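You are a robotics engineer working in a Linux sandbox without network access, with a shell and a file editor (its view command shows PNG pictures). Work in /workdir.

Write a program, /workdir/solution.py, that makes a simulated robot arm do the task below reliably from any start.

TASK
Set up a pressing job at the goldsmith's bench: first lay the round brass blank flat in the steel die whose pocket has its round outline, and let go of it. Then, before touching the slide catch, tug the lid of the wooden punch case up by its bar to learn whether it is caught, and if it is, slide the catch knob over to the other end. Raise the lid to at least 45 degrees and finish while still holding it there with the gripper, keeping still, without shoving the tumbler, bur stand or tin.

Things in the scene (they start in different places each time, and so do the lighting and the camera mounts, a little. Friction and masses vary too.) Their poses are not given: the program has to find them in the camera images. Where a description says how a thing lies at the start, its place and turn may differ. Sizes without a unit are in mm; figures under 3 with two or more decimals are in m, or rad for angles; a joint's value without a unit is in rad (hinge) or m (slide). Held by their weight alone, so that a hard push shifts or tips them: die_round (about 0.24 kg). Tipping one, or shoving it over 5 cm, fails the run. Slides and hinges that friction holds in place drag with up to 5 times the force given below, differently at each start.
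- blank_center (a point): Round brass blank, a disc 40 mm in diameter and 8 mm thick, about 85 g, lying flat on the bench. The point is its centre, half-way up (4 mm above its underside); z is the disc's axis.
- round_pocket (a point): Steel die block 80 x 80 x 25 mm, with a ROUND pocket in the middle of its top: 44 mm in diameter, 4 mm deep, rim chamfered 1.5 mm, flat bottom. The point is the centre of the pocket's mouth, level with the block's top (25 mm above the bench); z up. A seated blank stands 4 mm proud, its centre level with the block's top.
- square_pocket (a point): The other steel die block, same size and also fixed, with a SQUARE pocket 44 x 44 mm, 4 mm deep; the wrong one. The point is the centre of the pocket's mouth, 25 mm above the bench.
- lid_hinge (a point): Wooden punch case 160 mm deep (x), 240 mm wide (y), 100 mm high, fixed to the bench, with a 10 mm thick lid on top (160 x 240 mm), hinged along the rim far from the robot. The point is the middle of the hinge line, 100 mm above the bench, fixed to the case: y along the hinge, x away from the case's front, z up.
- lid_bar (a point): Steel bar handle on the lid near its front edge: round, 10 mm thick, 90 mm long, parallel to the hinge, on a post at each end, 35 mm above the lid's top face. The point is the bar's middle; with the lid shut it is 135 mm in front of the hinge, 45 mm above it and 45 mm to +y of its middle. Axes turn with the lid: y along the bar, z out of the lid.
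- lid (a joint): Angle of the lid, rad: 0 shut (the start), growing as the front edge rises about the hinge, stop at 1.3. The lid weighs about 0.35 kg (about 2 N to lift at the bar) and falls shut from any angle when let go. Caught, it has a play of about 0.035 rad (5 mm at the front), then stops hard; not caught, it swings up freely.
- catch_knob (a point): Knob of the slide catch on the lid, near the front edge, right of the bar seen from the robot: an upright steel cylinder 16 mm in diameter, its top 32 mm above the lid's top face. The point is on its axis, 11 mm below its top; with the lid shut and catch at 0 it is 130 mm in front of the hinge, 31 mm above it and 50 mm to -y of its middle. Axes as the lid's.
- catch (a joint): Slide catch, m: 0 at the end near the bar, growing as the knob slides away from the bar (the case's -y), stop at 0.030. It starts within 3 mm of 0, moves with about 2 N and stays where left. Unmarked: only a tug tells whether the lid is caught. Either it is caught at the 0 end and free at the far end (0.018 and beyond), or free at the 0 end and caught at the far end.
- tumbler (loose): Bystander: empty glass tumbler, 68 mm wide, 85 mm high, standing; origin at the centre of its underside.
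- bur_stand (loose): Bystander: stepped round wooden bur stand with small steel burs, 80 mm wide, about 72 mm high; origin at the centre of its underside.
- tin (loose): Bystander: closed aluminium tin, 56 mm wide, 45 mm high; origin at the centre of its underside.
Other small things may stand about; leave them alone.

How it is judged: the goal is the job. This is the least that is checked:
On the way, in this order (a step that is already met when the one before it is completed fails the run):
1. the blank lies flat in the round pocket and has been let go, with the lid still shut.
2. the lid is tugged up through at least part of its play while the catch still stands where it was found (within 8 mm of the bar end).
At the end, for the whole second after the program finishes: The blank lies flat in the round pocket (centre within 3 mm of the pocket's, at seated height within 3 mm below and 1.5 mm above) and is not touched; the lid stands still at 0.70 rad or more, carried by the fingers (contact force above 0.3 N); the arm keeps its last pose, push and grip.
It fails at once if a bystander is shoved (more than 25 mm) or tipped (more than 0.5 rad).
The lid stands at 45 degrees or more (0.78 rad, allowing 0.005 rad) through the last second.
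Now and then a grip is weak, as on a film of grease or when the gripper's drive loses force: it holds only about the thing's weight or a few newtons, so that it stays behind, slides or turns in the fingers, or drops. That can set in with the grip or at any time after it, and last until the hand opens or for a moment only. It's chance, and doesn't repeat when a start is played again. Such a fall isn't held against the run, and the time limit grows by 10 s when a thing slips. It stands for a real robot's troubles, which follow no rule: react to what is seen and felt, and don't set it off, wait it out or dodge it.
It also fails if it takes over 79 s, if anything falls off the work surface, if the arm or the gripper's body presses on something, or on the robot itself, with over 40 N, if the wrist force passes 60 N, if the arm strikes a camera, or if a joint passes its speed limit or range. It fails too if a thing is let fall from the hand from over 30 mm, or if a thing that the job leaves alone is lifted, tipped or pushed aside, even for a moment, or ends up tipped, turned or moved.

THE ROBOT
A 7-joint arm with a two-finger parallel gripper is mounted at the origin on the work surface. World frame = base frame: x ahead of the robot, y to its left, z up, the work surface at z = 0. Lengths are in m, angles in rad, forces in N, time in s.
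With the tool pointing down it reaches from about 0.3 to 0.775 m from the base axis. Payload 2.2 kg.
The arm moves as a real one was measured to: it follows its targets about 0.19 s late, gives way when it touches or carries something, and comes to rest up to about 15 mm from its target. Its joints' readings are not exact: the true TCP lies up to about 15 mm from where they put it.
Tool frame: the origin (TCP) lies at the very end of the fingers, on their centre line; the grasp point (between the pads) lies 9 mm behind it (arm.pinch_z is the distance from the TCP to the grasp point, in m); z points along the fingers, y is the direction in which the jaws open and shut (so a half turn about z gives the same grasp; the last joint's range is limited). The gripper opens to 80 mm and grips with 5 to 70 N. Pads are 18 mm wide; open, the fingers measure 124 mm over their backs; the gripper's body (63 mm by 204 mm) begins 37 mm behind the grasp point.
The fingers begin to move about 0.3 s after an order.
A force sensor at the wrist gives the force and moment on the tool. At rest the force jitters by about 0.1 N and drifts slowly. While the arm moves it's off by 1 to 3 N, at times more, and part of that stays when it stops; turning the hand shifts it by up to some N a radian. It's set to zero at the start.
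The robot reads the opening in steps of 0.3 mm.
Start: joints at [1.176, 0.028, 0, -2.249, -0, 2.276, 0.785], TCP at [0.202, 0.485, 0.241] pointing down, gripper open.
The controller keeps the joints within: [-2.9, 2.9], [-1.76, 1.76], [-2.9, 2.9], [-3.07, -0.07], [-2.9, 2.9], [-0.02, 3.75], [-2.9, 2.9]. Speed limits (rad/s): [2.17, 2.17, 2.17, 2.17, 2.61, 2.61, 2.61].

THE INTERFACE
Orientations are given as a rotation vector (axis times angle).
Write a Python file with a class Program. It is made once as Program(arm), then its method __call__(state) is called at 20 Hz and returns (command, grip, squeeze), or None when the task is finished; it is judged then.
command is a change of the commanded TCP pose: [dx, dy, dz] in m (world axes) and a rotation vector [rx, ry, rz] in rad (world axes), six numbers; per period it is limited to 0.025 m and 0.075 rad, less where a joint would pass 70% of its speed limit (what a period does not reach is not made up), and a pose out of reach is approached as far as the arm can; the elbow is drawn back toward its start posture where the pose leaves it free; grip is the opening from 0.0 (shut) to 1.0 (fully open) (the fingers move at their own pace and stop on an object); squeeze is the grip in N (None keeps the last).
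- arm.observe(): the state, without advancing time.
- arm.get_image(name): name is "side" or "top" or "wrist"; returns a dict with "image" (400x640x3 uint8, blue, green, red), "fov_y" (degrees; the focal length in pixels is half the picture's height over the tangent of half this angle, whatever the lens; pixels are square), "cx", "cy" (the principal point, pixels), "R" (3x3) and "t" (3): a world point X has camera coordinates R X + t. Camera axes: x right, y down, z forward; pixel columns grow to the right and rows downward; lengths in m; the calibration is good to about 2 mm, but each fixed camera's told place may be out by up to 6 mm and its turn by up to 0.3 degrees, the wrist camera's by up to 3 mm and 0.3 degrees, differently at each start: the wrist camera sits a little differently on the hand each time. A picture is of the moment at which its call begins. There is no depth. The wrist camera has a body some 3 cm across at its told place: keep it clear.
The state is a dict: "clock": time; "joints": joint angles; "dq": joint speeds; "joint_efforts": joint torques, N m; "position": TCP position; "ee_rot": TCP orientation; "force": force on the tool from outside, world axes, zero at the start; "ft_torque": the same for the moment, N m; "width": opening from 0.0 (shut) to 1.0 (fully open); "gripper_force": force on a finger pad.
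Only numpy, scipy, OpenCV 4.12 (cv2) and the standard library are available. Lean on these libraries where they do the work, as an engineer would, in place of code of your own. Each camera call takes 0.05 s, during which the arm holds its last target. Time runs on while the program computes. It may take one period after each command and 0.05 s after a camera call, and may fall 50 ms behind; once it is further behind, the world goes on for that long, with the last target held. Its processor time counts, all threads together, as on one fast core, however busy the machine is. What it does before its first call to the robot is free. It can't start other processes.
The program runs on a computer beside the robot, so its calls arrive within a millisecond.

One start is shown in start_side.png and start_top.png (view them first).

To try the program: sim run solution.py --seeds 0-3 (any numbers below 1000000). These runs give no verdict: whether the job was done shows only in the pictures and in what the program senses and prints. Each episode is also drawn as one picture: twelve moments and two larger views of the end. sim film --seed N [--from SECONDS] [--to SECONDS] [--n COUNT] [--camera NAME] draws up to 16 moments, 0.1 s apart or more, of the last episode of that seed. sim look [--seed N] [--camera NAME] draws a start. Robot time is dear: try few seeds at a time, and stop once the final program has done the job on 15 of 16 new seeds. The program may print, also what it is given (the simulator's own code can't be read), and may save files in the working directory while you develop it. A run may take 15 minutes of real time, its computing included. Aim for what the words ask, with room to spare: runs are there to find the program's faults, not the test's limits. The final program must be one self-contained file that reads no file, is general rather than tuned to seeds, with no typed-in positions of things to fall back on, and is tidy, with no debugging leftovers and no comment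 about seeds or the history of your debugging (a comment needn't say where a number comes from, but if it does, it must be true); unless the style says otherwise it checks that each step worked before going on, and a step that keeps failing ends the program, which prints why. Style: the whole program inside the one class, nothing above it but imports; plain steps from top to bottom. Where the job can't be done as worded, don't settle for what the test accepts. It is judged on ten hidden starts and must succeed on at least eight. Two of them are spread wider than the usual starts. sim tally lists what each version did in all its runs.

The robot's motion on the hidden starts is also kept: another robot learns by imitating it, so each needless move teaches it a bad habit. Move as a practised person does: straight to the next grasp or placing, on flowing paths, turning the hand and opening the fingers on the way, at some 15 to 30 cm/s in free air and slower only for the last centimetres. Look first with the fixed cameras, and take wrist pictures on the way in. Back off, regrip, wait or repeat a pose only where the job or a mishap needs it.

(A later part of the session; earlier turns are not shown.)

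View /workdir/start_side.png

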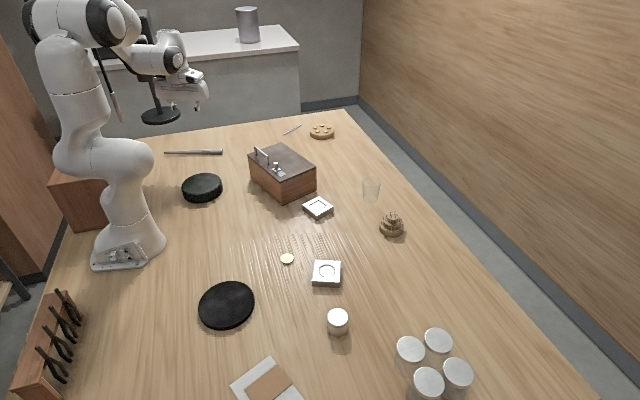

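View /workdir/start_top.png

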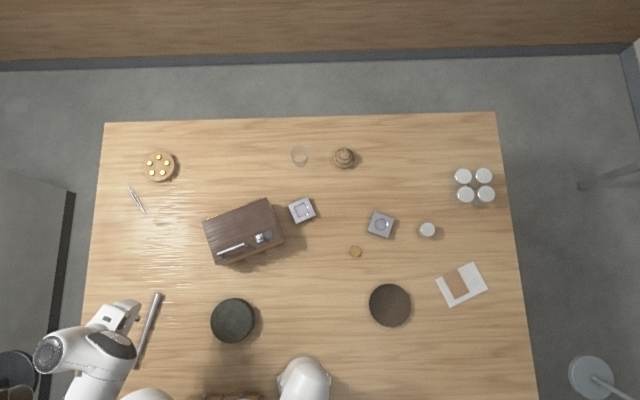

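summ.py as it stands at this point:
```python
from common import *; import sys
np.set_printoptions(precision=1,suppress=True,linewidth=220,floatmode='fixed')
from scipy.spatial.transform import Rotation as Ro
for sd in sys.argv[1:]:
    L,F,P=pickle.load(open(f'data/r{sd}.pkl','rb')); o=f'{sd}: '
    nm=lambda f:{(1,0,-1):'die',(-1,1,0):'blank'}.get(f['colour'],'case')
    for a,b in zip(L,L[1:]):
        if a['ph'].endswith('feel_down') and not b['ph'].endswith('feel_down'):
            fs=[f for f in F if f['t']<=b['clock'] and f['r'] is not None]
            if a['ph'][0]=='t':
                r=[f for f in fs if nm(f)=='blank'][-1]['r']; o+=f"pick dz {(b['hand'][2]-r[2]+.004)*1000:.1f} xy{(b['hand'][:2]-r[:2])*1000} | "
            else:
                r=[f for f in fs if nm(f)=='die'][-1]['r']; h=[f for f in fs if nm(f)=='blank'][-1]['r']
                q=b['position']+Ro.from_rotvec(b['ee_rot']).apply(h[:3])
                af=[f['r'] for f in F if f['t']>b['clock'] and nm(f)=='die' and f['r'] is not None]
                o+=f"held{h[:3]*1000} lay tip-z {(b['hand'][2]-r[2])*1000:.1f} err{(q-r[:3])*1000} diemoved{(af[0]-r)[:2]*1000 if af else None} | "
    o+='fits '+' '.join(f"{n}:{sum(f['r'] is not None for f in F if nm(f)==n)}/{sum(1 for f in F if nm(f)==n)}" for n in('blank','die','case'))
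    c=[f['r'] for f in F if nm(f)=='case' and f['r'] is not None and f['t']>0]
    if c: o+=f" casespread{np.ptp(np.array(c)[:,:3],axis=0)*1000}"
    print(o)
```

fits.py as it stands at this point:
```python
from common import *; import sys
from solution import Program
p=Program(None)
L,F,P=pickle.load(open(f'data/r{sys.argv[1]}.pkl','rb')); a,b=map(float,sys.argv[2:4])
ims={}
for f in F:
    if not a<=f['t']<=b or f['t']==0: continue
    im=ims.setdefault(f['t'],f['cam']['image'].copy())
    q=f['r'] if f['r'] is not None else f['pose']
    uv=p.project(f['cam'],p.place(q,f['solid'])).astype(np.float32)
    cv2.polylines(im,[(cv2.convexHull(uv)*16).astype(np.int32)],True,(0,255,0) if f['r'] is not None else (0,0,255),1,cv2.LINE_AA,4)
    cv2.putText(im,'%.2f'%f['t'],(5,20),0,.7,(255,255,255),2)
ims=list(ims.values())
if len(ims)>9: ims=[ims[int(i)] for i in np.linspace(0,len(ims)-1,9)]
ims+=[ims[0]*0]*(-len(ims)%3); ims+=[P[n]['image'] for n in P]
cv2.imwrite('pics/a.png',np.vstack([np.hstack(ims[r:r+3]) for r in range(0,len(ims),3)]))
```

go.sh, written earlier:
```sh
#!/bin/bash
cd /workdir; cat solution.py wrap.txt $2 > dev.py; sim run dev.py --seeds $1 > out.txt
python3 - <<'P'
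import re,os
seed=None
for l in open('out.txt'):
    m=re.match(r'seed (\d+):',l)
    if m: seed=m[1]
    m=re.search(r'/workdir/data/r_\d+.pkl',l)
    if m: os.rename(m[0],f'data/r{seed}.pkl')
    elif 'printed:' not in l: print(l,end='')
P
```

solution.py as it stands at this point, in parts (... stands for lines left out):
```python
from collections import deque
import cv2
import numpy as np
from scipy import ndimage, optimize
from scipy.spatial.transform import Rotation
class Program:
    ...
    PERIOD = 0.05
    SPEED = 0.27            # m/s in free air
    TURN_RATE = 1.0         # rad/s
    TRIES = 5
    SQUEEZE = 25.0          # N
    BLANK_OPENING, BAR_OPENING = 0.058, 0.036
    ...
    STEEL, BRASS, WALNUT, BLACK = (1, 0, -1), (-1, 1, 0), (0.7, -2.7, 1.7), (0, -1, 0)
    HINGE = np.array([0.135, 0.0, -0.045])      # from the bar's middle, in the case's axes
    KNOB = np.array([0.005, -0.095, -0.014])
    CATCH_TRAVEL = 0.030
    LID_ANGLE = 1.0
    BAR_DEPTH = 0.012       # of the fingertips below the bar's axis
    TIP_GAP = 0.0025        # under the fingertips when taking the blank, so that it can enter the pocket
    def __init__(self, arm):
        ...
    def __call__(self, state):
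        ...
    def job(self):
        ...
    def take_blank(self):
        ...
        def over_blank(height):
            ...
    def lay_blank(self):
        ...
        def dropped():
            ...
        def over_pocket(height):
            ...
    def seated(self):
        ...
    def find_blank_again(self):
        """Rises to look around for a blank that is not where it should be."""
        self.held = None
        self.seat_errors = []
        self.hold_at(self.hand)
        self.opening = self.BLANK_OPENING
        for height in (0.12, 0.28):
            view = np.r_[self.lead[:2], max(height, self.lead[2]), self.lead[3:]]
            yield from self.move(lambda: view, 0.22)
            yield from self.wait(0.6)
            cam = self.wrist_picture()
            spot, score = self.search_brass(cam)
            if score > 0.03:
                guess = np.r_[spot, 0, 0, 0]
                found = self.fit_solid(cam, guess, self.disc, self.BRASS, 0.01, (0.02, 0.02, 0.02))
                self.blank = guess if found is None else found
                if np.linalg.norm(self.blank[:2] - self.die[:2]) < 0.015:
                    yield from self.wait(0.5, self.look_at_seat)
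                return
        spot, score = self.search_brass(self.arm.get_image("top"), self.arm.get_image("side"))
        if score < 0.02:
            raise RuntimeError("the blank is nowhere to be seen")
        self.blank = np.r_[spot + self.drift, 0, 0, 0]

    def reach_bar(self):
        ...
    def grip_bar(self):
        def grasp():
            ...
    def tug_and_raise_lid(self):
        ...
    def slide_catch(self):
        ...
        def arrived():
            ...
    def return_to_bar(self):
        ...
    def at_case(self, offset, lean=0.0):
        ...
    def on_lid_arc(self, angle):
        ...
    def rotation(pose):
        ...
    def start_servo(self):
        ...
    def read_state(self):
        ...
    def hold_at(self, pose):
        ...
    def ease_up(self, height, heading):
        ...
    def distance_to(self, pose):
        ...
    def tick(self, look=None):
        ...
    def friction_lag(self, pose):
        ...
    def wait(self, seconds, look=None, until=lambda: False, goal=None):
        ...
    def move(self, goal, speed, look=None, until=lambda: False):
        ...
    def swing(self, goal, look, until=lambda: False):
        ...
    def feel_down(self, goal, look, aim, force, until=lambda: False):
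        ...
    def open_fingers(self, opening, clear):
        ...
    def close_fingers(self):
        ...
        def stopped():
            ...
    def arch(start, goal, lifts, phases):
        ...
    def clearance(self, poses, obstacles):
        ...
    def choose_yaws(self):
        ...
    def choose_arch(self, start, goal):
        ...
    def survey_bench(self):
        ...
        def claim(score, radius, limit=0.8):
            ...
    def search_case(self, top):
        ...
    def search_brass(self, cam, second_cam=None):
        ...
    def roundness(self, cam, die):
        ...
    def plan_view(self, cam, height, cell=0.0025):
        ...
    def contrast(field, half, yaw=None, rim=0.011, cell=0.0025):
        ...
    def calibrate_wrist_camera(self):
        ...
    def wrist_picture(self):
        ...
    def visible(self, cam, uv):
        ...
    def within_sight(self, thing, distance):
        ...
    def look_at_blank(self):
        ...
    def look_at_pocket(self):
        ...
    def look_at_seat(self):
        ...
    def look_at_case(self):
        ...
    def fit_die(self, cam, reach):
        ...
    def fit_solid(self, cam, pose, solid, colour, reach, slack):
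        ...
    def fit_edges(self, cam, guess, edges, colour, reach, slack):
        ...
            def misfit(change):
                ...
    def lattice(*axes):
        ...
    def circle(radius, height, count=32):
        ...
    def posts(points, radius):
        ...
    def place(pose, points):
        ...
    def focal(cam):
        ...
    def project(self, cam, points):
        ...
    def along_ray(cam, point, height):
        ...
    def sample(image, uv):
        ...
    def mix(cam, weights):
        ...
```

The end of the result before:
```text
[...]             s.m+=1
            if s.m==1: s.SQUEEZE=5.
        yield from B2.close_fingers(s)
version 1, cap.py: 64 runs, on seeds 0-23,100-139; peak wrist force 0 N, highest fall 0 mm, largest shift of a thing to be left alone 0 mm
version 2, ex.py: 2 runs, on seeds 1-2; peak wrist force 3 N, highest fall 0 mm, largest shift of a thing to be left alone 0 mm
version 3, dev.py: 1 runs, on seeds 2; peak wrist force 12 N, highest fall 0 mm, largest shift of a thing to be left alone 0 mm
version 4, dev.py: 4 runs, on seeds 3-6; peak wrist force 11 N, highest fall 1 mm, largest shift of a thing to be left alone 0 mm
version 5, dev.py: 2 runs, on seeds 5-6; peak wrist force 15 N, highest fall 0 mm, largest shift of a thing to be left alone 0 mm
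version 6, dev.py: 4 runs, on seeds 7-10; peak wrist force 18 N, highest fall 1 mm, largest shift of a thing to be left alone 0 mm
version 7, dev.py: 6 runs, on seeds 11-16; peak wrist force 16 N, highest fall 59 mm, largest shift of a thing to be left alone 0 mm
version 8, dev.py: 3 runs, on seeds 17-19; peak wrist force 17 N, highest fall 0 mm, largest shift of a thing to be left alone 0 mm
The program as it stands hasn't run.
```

```bash
cd /workdir && python3 - <<'P'
s=open('solution.py').read()
old=s[s.index("            if score > 0.03:\n"):s.index("                if np.linalg.norm(self.blank[:2] - self.die[:2]) < 0.015")]
new='''            guess = np.r_[spot, 0, 0, 0]
            found = self.fit_solid(cam, guess, self.disc, self.BRASS, 0.01, (0.02, 0.02, 0.02))
            if score > (0.07 if found is None else 0.03):
                self.blank = guess if found is None else found
'''
open('solution.py','w').write(s.replace(old,new))
P
sed -n 145,168p solution.py; ./go.sh 108,139,114,137; python3 summ.py 108 139 114 137
```

```text
    def find_blank_again(self):
        """Rises to look around for a blank that is not where it should be."""
        self.held = None
        self.seat_errors = []
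        self.hold_at(self.hand)
        self.opening = self.BLANK_OPENING
        for height in (0.12, 0.28):
            view = np.r_[self.lead[:2], max(height, self.lead[2]), self.lead[3:]]
            yield from self.move(lambda: view, 0.22)
            yield from self.wait(0.6)
            cam = self.wrist_picture()
            spot, score = self.search_brass(cam)
            guess = np.r_[spot, 0, 0, 0]
            found = self.fit_solid(cam, guess, self.disc, self.BRASS, 0.01, (0.02, 0.02, 0.02))
            if score > (0.07 if found is None else 0.03):
                self.blank = guess if found is None else found
                if np.linalg.norm(self.blank[:2] - self.die[:2]) < 0.015:
                    yield from self.wait(0.5, self.look_at_seat)
                return
        spot, score = self.search_brass(self.arm.get_image("top"), self.arm.get_image("side"))
        if score < 0.02:
            raise RuntimeError("the blank is nowhere to be seen")
        self.blank = np.r_[spot + self.drift, 0, 0, 0]

seed 108: ran (18.35 s, 0.3 s of it while the program computed)
  peaks (forces smoothed over 0.04 s; joint_speed as a share of its limit): {'wrist_N': 13.7, 'joint_speed': 0.48}
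    Done: the blank is seated and the lid is held open.
    seat [1.2 0.9]
seed 139: ran (17.84 s, 0.29 s of it while the program computed)
  peaks (forces smoothed over 0.04 s; joint_speed as a share of its limit): {'wrist_N': 10.78, 'joint_speed': 0.41}
    Done: the blank is seated and the lid is held open.
    seat [0.4 0.2]
seed 114: ran (22.59 s, 0.29 s of it while the program computed)
  peaks (forces smoothed over 0.04 s; joint_speed as a share of its limit): {'wrist_N': 24.3, 'joint_speed': 0.49}
    Lid: caught.
    Done: the blank is seated and the lid is held open.
    seat [1.  1.1]
seed 137: ran (24.77 s, 0.32 s of it while the program computed)
  peaks (forces smoothed over 0.04 s; joint_speed as a share of its limit): {'wrist_N': 16.05, 'joint_speed': 0.38}
    Lid: caught.
    Done: the blank is seated and the lid is held open.
    seat [0.6 0.8]
seed 108 drawn, picture: /workdir/pics/film_90_108.png
seed 114 drawn, picture: /workdir/pics/film_90_114.png
seed 137 drawn, picture: /workdir/pics/film_90_137.png
seed 139 drawn, picture: /workdir/pics/film_90_139.png
4 run
108: pick dz -0.9 xy[0.1 0.0] | held[ 0.6  0.4 -1.8] lay tip-z -1.4 err[0.3 0.4 0.4] diemoved[ 0.3 -0.4] | fits blank:18/19 die:15/15 case:6/6 casespread[0.6 2.6 2.3]
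139: pick dz -1.0 xy[ 0.0 -0.2] | held[ 0.1  0.3 -1.8] lay tip-z 0.7 err[ 0.5 -0.9  2.5] diemoved[0.5 0.1] | fits blank:18/19 die:15/15 case:5/5 casespread[1.0 2.7 2.2]
114: pick dz 2.4 xy[0.9 0.6] | held[ 0.9 -0.1 -1.8] lay tip-z -1.0 err[-0.1 -0.0  0.8] diemoved[ 1.4 -0.9] | fits blank:14/17 die:15/15 case:6/6 casespread[0.7 7.2 1.1]
137: pick dz 3.5 xy[1.2 0.4] | held[ 1.8 -0.1 -1.7] lay tip-z -0.7 err[ 0.3 -0.2  1.0] diemoved[ 0.0 -0.5] | fits blank:17/17 die:15/15 case:7/7 casespread[1.3 2.8 2.4]
```

```bash
cd /workdir && python3 - <<'P'
import pickle,numpy as np
np.set_printoptions(precision=1,suppress=True,linewidth=220,floatmode='fixed')
for sd in (108,139,114,137):
    L,F,P=pickle.load(open(f'data/r{sd}.pkl','rb'))
    ph={}
    for l in L:
        f=np.linalg.norm(l['force']); p=l['ph']
        if f>ph.get(p,(0,))[0]: ph[p]=(f,l['clock'],l['force'])
    print(sd)
    for p,v in ph.items():
        if v[0]>5: print('  ',p,round(v[0],1),round(v[1],2),v[2])
P
```

View /workdir/pics/film_90_114.png

```text
108
   take_blank/wait 23.1 5.25 [-10.1  -0.2  20.8]
   take_blank/close_fingers/wait 6.7 5.35 [-3.4 -0.2  5.7]
   grip_bar/close_fingers/wait 19.2 13.9 [-14.0  -6.3  11.6]
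   tug_and_raise_lid 7.4 15.4 [-0.1  1.1 -7.3]
   tug_and_raise_lid/wait 6.1 15.6 [ 0.0 -0.1 -6.1]
139
   take_blank/wait 21.2 4.89 [-8.5 -1.0 19.4]
   take_blank/close_fingers/wait 8.4 4.99 [-4.2 -0.8  7.3]
   grip_bar/close_fingers/wait 23.0 13.39 [-18.2  -3.8  13.4]
   tug_and_raise_lid 9.3 14.94 [ 0.8  0.7 -9.3]
   tug_and_raise_lid/wait 5.9 15.14 [-0.6  0.1 -5.9]
114
   take_blank/wait 15.7 5.04 [-7.4  4.0 13.3]
   take_blank/close_fingers/wait 8.0 5.09 [-3.6  2.8  6.6]
   lay_blank/wait 10.4 8.34 [-4.2  1.3  9.4]
   grip_bar/move 5.5 16.74 [-3.0 -2.9  3.5]
   grip_bar/close_fingers/wait 16.2 12.34 [-12.1  -1.8  10.5]
   tug_and_raise_lid 11.6 13.14 [  2.5   3.1 -10.9]
   slide_catch/open_fingers/wait 20.3 13.19 [  5.5   3.6 -19.2]
   slide_catch/move 25.0 16.49 [-2.5 24.9  0.6]
   tug_and_raise_lid/wait 8.4 19.84 [ 0.3 -0.8 -8.4]
137
   take_blank/wait 10.2 5.22 [-3.8  1.7  9.3]
   take_blank/close_fingers/wait 5.9 5.27 [-2.4  1.6  5.1]
   lay_blank/wait 5.5 9.32 [-2.0 -0.9  5.0]
   lay_blank/open_fingers/wait 6.0 9.37 [-2.2 -0.4  5.5]
   grip_bar/close_fingers/wait 15.2 20.42 [-11.5  -2.9   9.5]
   tug_and_raise_lid 9.2 21.87 [ 2.2  0.4 -8.9]
   slide_catch/open_fingers/wait 20.9 15.52 [  5.5   4.5 -19.6]
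   slide_catch/move 15.3 18.52 [-5.6 13.8  3.2]
   tug_and_raise_lid/wait 5.9 22.07 [-0.2 -1.2 -5.8]
```

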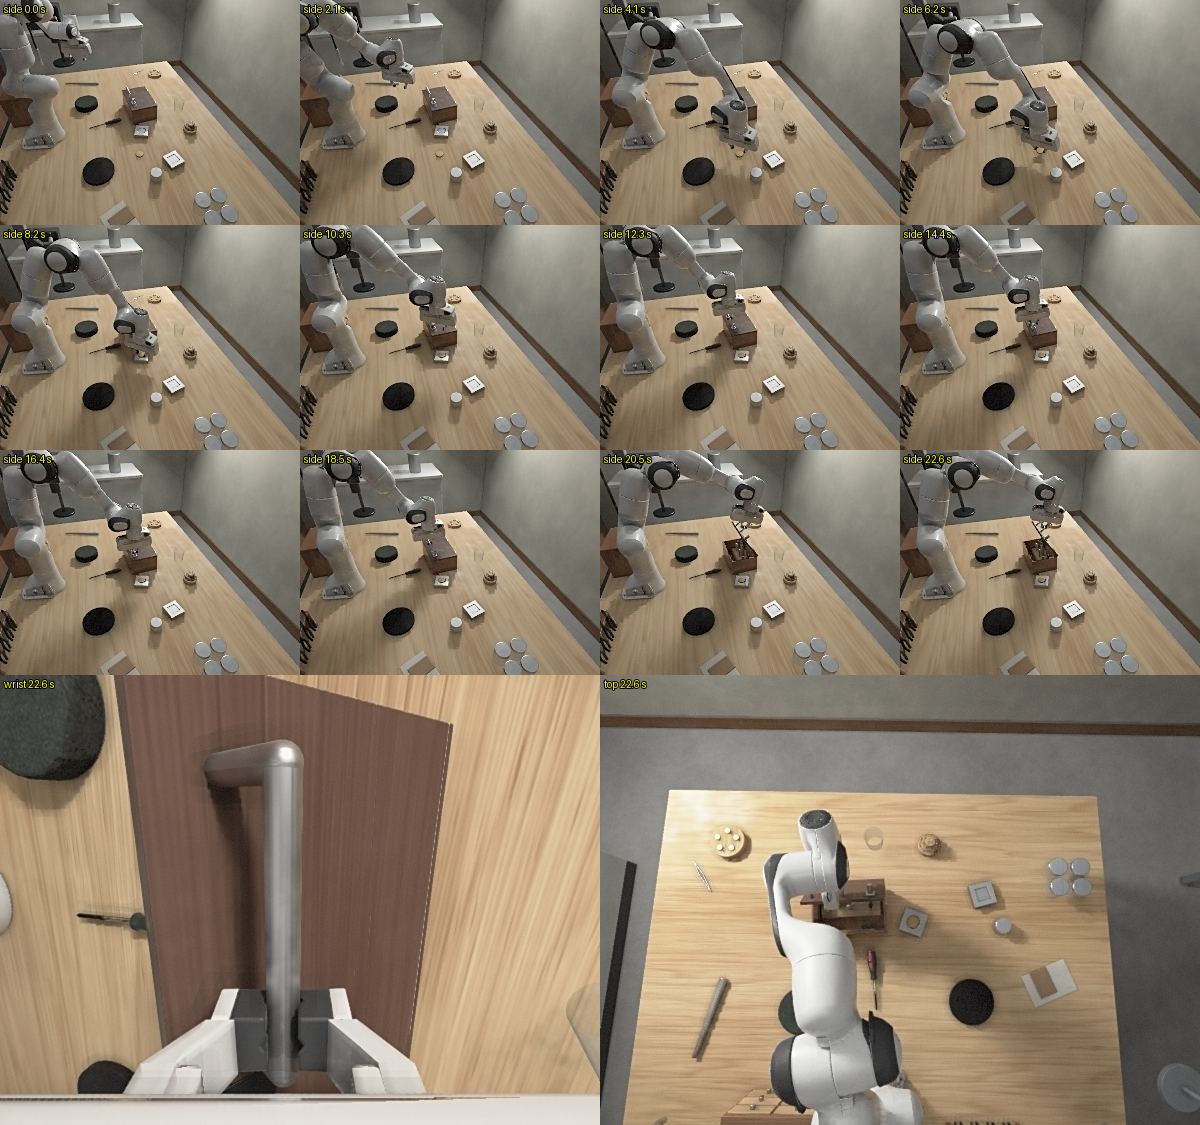

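```bash
cd /workdir && python3 - <<'P'
import pickle,numpy as np,glob,re
np.set_printoptions(precision=1,suppress=True,linewidth=220,floatmode='fixed')
from scipy.spatial.transform import Rotation as Ro
for sd in [114,137]+list(range(2,20)):
    try: L,F,P=pickle.load(open(f'data/r{sd}.pkl','rb'))
    except Exception as e: continue
    C=[f for f in F if len(f['colour'])==3 and f['colour'][0]==0.7 and f['r'] is not None and f['t']>0]
    S=[l for l in L if l['ph'].startswith('slide_catch')]
    if sd in(114,137):
        for f in C: print(round(f['t'],2),f['r'][:3]*1000,np.degrees(f['r'][3:]),f['hand'][:3]*1000)
    if S:
        c=[f for f in C if f['t']<S[0]['clock']][-1]['r']; R=Ro.from_rotvec([0,0,c[5]])
        y=[R.inv().apply(l['position']-c[:3])[1] for l in S]
        fy=[R.inv().apply(l['force'])[1] for l in S]
        print(sd,'left at end',round((min(y)+.108)*1000,1),'maxF',round(max(fy),1))
        if sd==114:
            for l,a,b in list(zip(S,y,fy))[-45:]: print('  ',round(l['clock'],2),l['ph'],round((a+.108)*1000,1),round(b,1),round(l['width']*80,1))
P
python3 fits.py 114 9.5 12.5
```

View /workdir/pics/a.png

```text
10.74 [485.3  99.7 150.5] [-1.0  0.9  4.4] [490.7  56.8 214.4]
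10.94 [484.7 106.7 150.3] [-1.2 -0.0  4.5] [484.2  97.0 215.3]
11.14 [485.0 106.8 151.4] [ 0.6 -0.0  4.2] [479.0 113.1 204.8]
11.34 [484.9 104.7 150.8] [-0.9 -0.0  4.6] [482.3 108.1 185.7]
11.54 [484.7 107.0 150.5] [-0.8 -0.0  4.6] [485.0 103.8 165.6]
114 left at end 6.1 maxF 25.0
   14.49 slide_catch/wait 38.2 -0.8 36.0
   14.54 slide_catch/wait 37.3 -0.3 36.0
   14.59 slide_catch/wait 37.4 0.3 36.0
   14.64 slide_catch/wait 37.5 0.4 33.9
   14.69 slide_catch/move 37.6 0.5 29.9
   14.74 slide_catch/move 37.6 0.3 25.1
   14.79 slide_catch/move 37.6 0.5 20.4
   14.84 slide_catch/move 37.6 0.2 15.6
   14.89 slide_catch/move 37.7 0.1 15.3
   14.94 slide_catch/move 37.7 0.1 15.3
   14.99 slide_catch/move 37.6 0.8 15.3
   15.04 slide_catch/move 37.6 2.0 15.3
   15.09 slide_catch/move 37.5 2.8 15.3
   15.14 slide_catch/move 37.4 3.6 15.3
   15.19 slide_catch/move 36.9 3.4 15.3
   15.24 slide_catch/move 35.9 3.3 15.3
   15.29 slide_catch/move 34.2 3.6 15.3
   15.34 slide_catch/move 31.9 3.3 15.3
   15.39 slide_catch/move 29.2 3.4 15.3
   15.44 slide_catch/move 26.2 3.5 15.3
   15.49 slide_catch/move 23.1 3.3 15.3
   15.54 slide_catch/move 20.0 3.5 15.3
   15.59 slide_catch/move 17.0 2.7 15.3
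   15.64 slide_catch/move 14.1 3.2 15.3
   15.69 slide_catch/move 11.3 3.1 15.3
   15.74 slide_catch/move 8.6 2.8 15.3
   15.79 slide_catch/move 7.1 12.5 15.3
   15.84 slide_catch/move 7.4 7.8 15.3
   15.89 slide_catch/move 7.3 8.8 15.3
   15.94 slide_catch/move 7.2 10.7 15.3
   15.99 slide_catch/move 7.1 11.6 15.3
   16.04 slide_catch/move 7.0 13.3 15.3
   16.09 slide_catch/move 6.9 14.3 15.3
   16.14 slide_catch/move 6.8 15.7 15.3
   16.19 slide_catch/move 6.7 17.2 15.3
   16.24 slide_catch/move 6.6 18.4 15.3
   16.29 slide_catch/move 6.5 19.9 15.3
   16.34 slide_catch/move 6.4 21.2 15.3
   16.39 slide_catch/move 6.3 22.3 15.3
   16.44 slide_catch/move 6.2 23.7 15.3
   16.49 slide_catch/move 6.1 25.0 15.3
   16.54 slide_catch/move 6.4 21.4 15.3
   16.59 slide_catch/move 7.3 8.6 15.3
   16.64 slide_catch/move 7.9 1.4 15.3
   16.69 slide_catch/move 8.1 -1.4 15.3
12.92 [437.3 183.5 147.4] [-1.0 -1.1 12.0] [476.4 125.4 222.7]
13.12 [437.8 184.0 147.6] [-1.0 -1.1 12.0] [466.5 140.5 224.4]
13.32 [438.7 184.2 148.6] [-0.8 -0.6 12.0] [456.2 154.7 221.3]
13.52 [438.4 184.8 148.6] [-0.8 -0.8 12.1] [445.1 166.5 213.3]
13.72 [438.3 185.6 149.0] [-0.6 -0.7 12.2] [438.8 176.9 196.1]
13.92 [438.4 186.4 149.7] [-0.5 -0.4 12.3] [436.8 182.9 172.7]
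137 left at end -0.8 maxF 14.7
5 left at end -1.1 maxF 13.4
6 left at end -0.7 maxF 14.5
8 left at end -0.7 maxF 13.9
9 left at end -1.3 maxF 20.1
11 left at end 0.8 maxF 12.1
14 left at end -0.4 maxF 15.4
15 left at end -0.3 maxF 14.8
17 left at end -0.6 maxF 18.2
18 left at end 0.4 maxF 13.1
19 left at end -2.3 maxF 16.8
```

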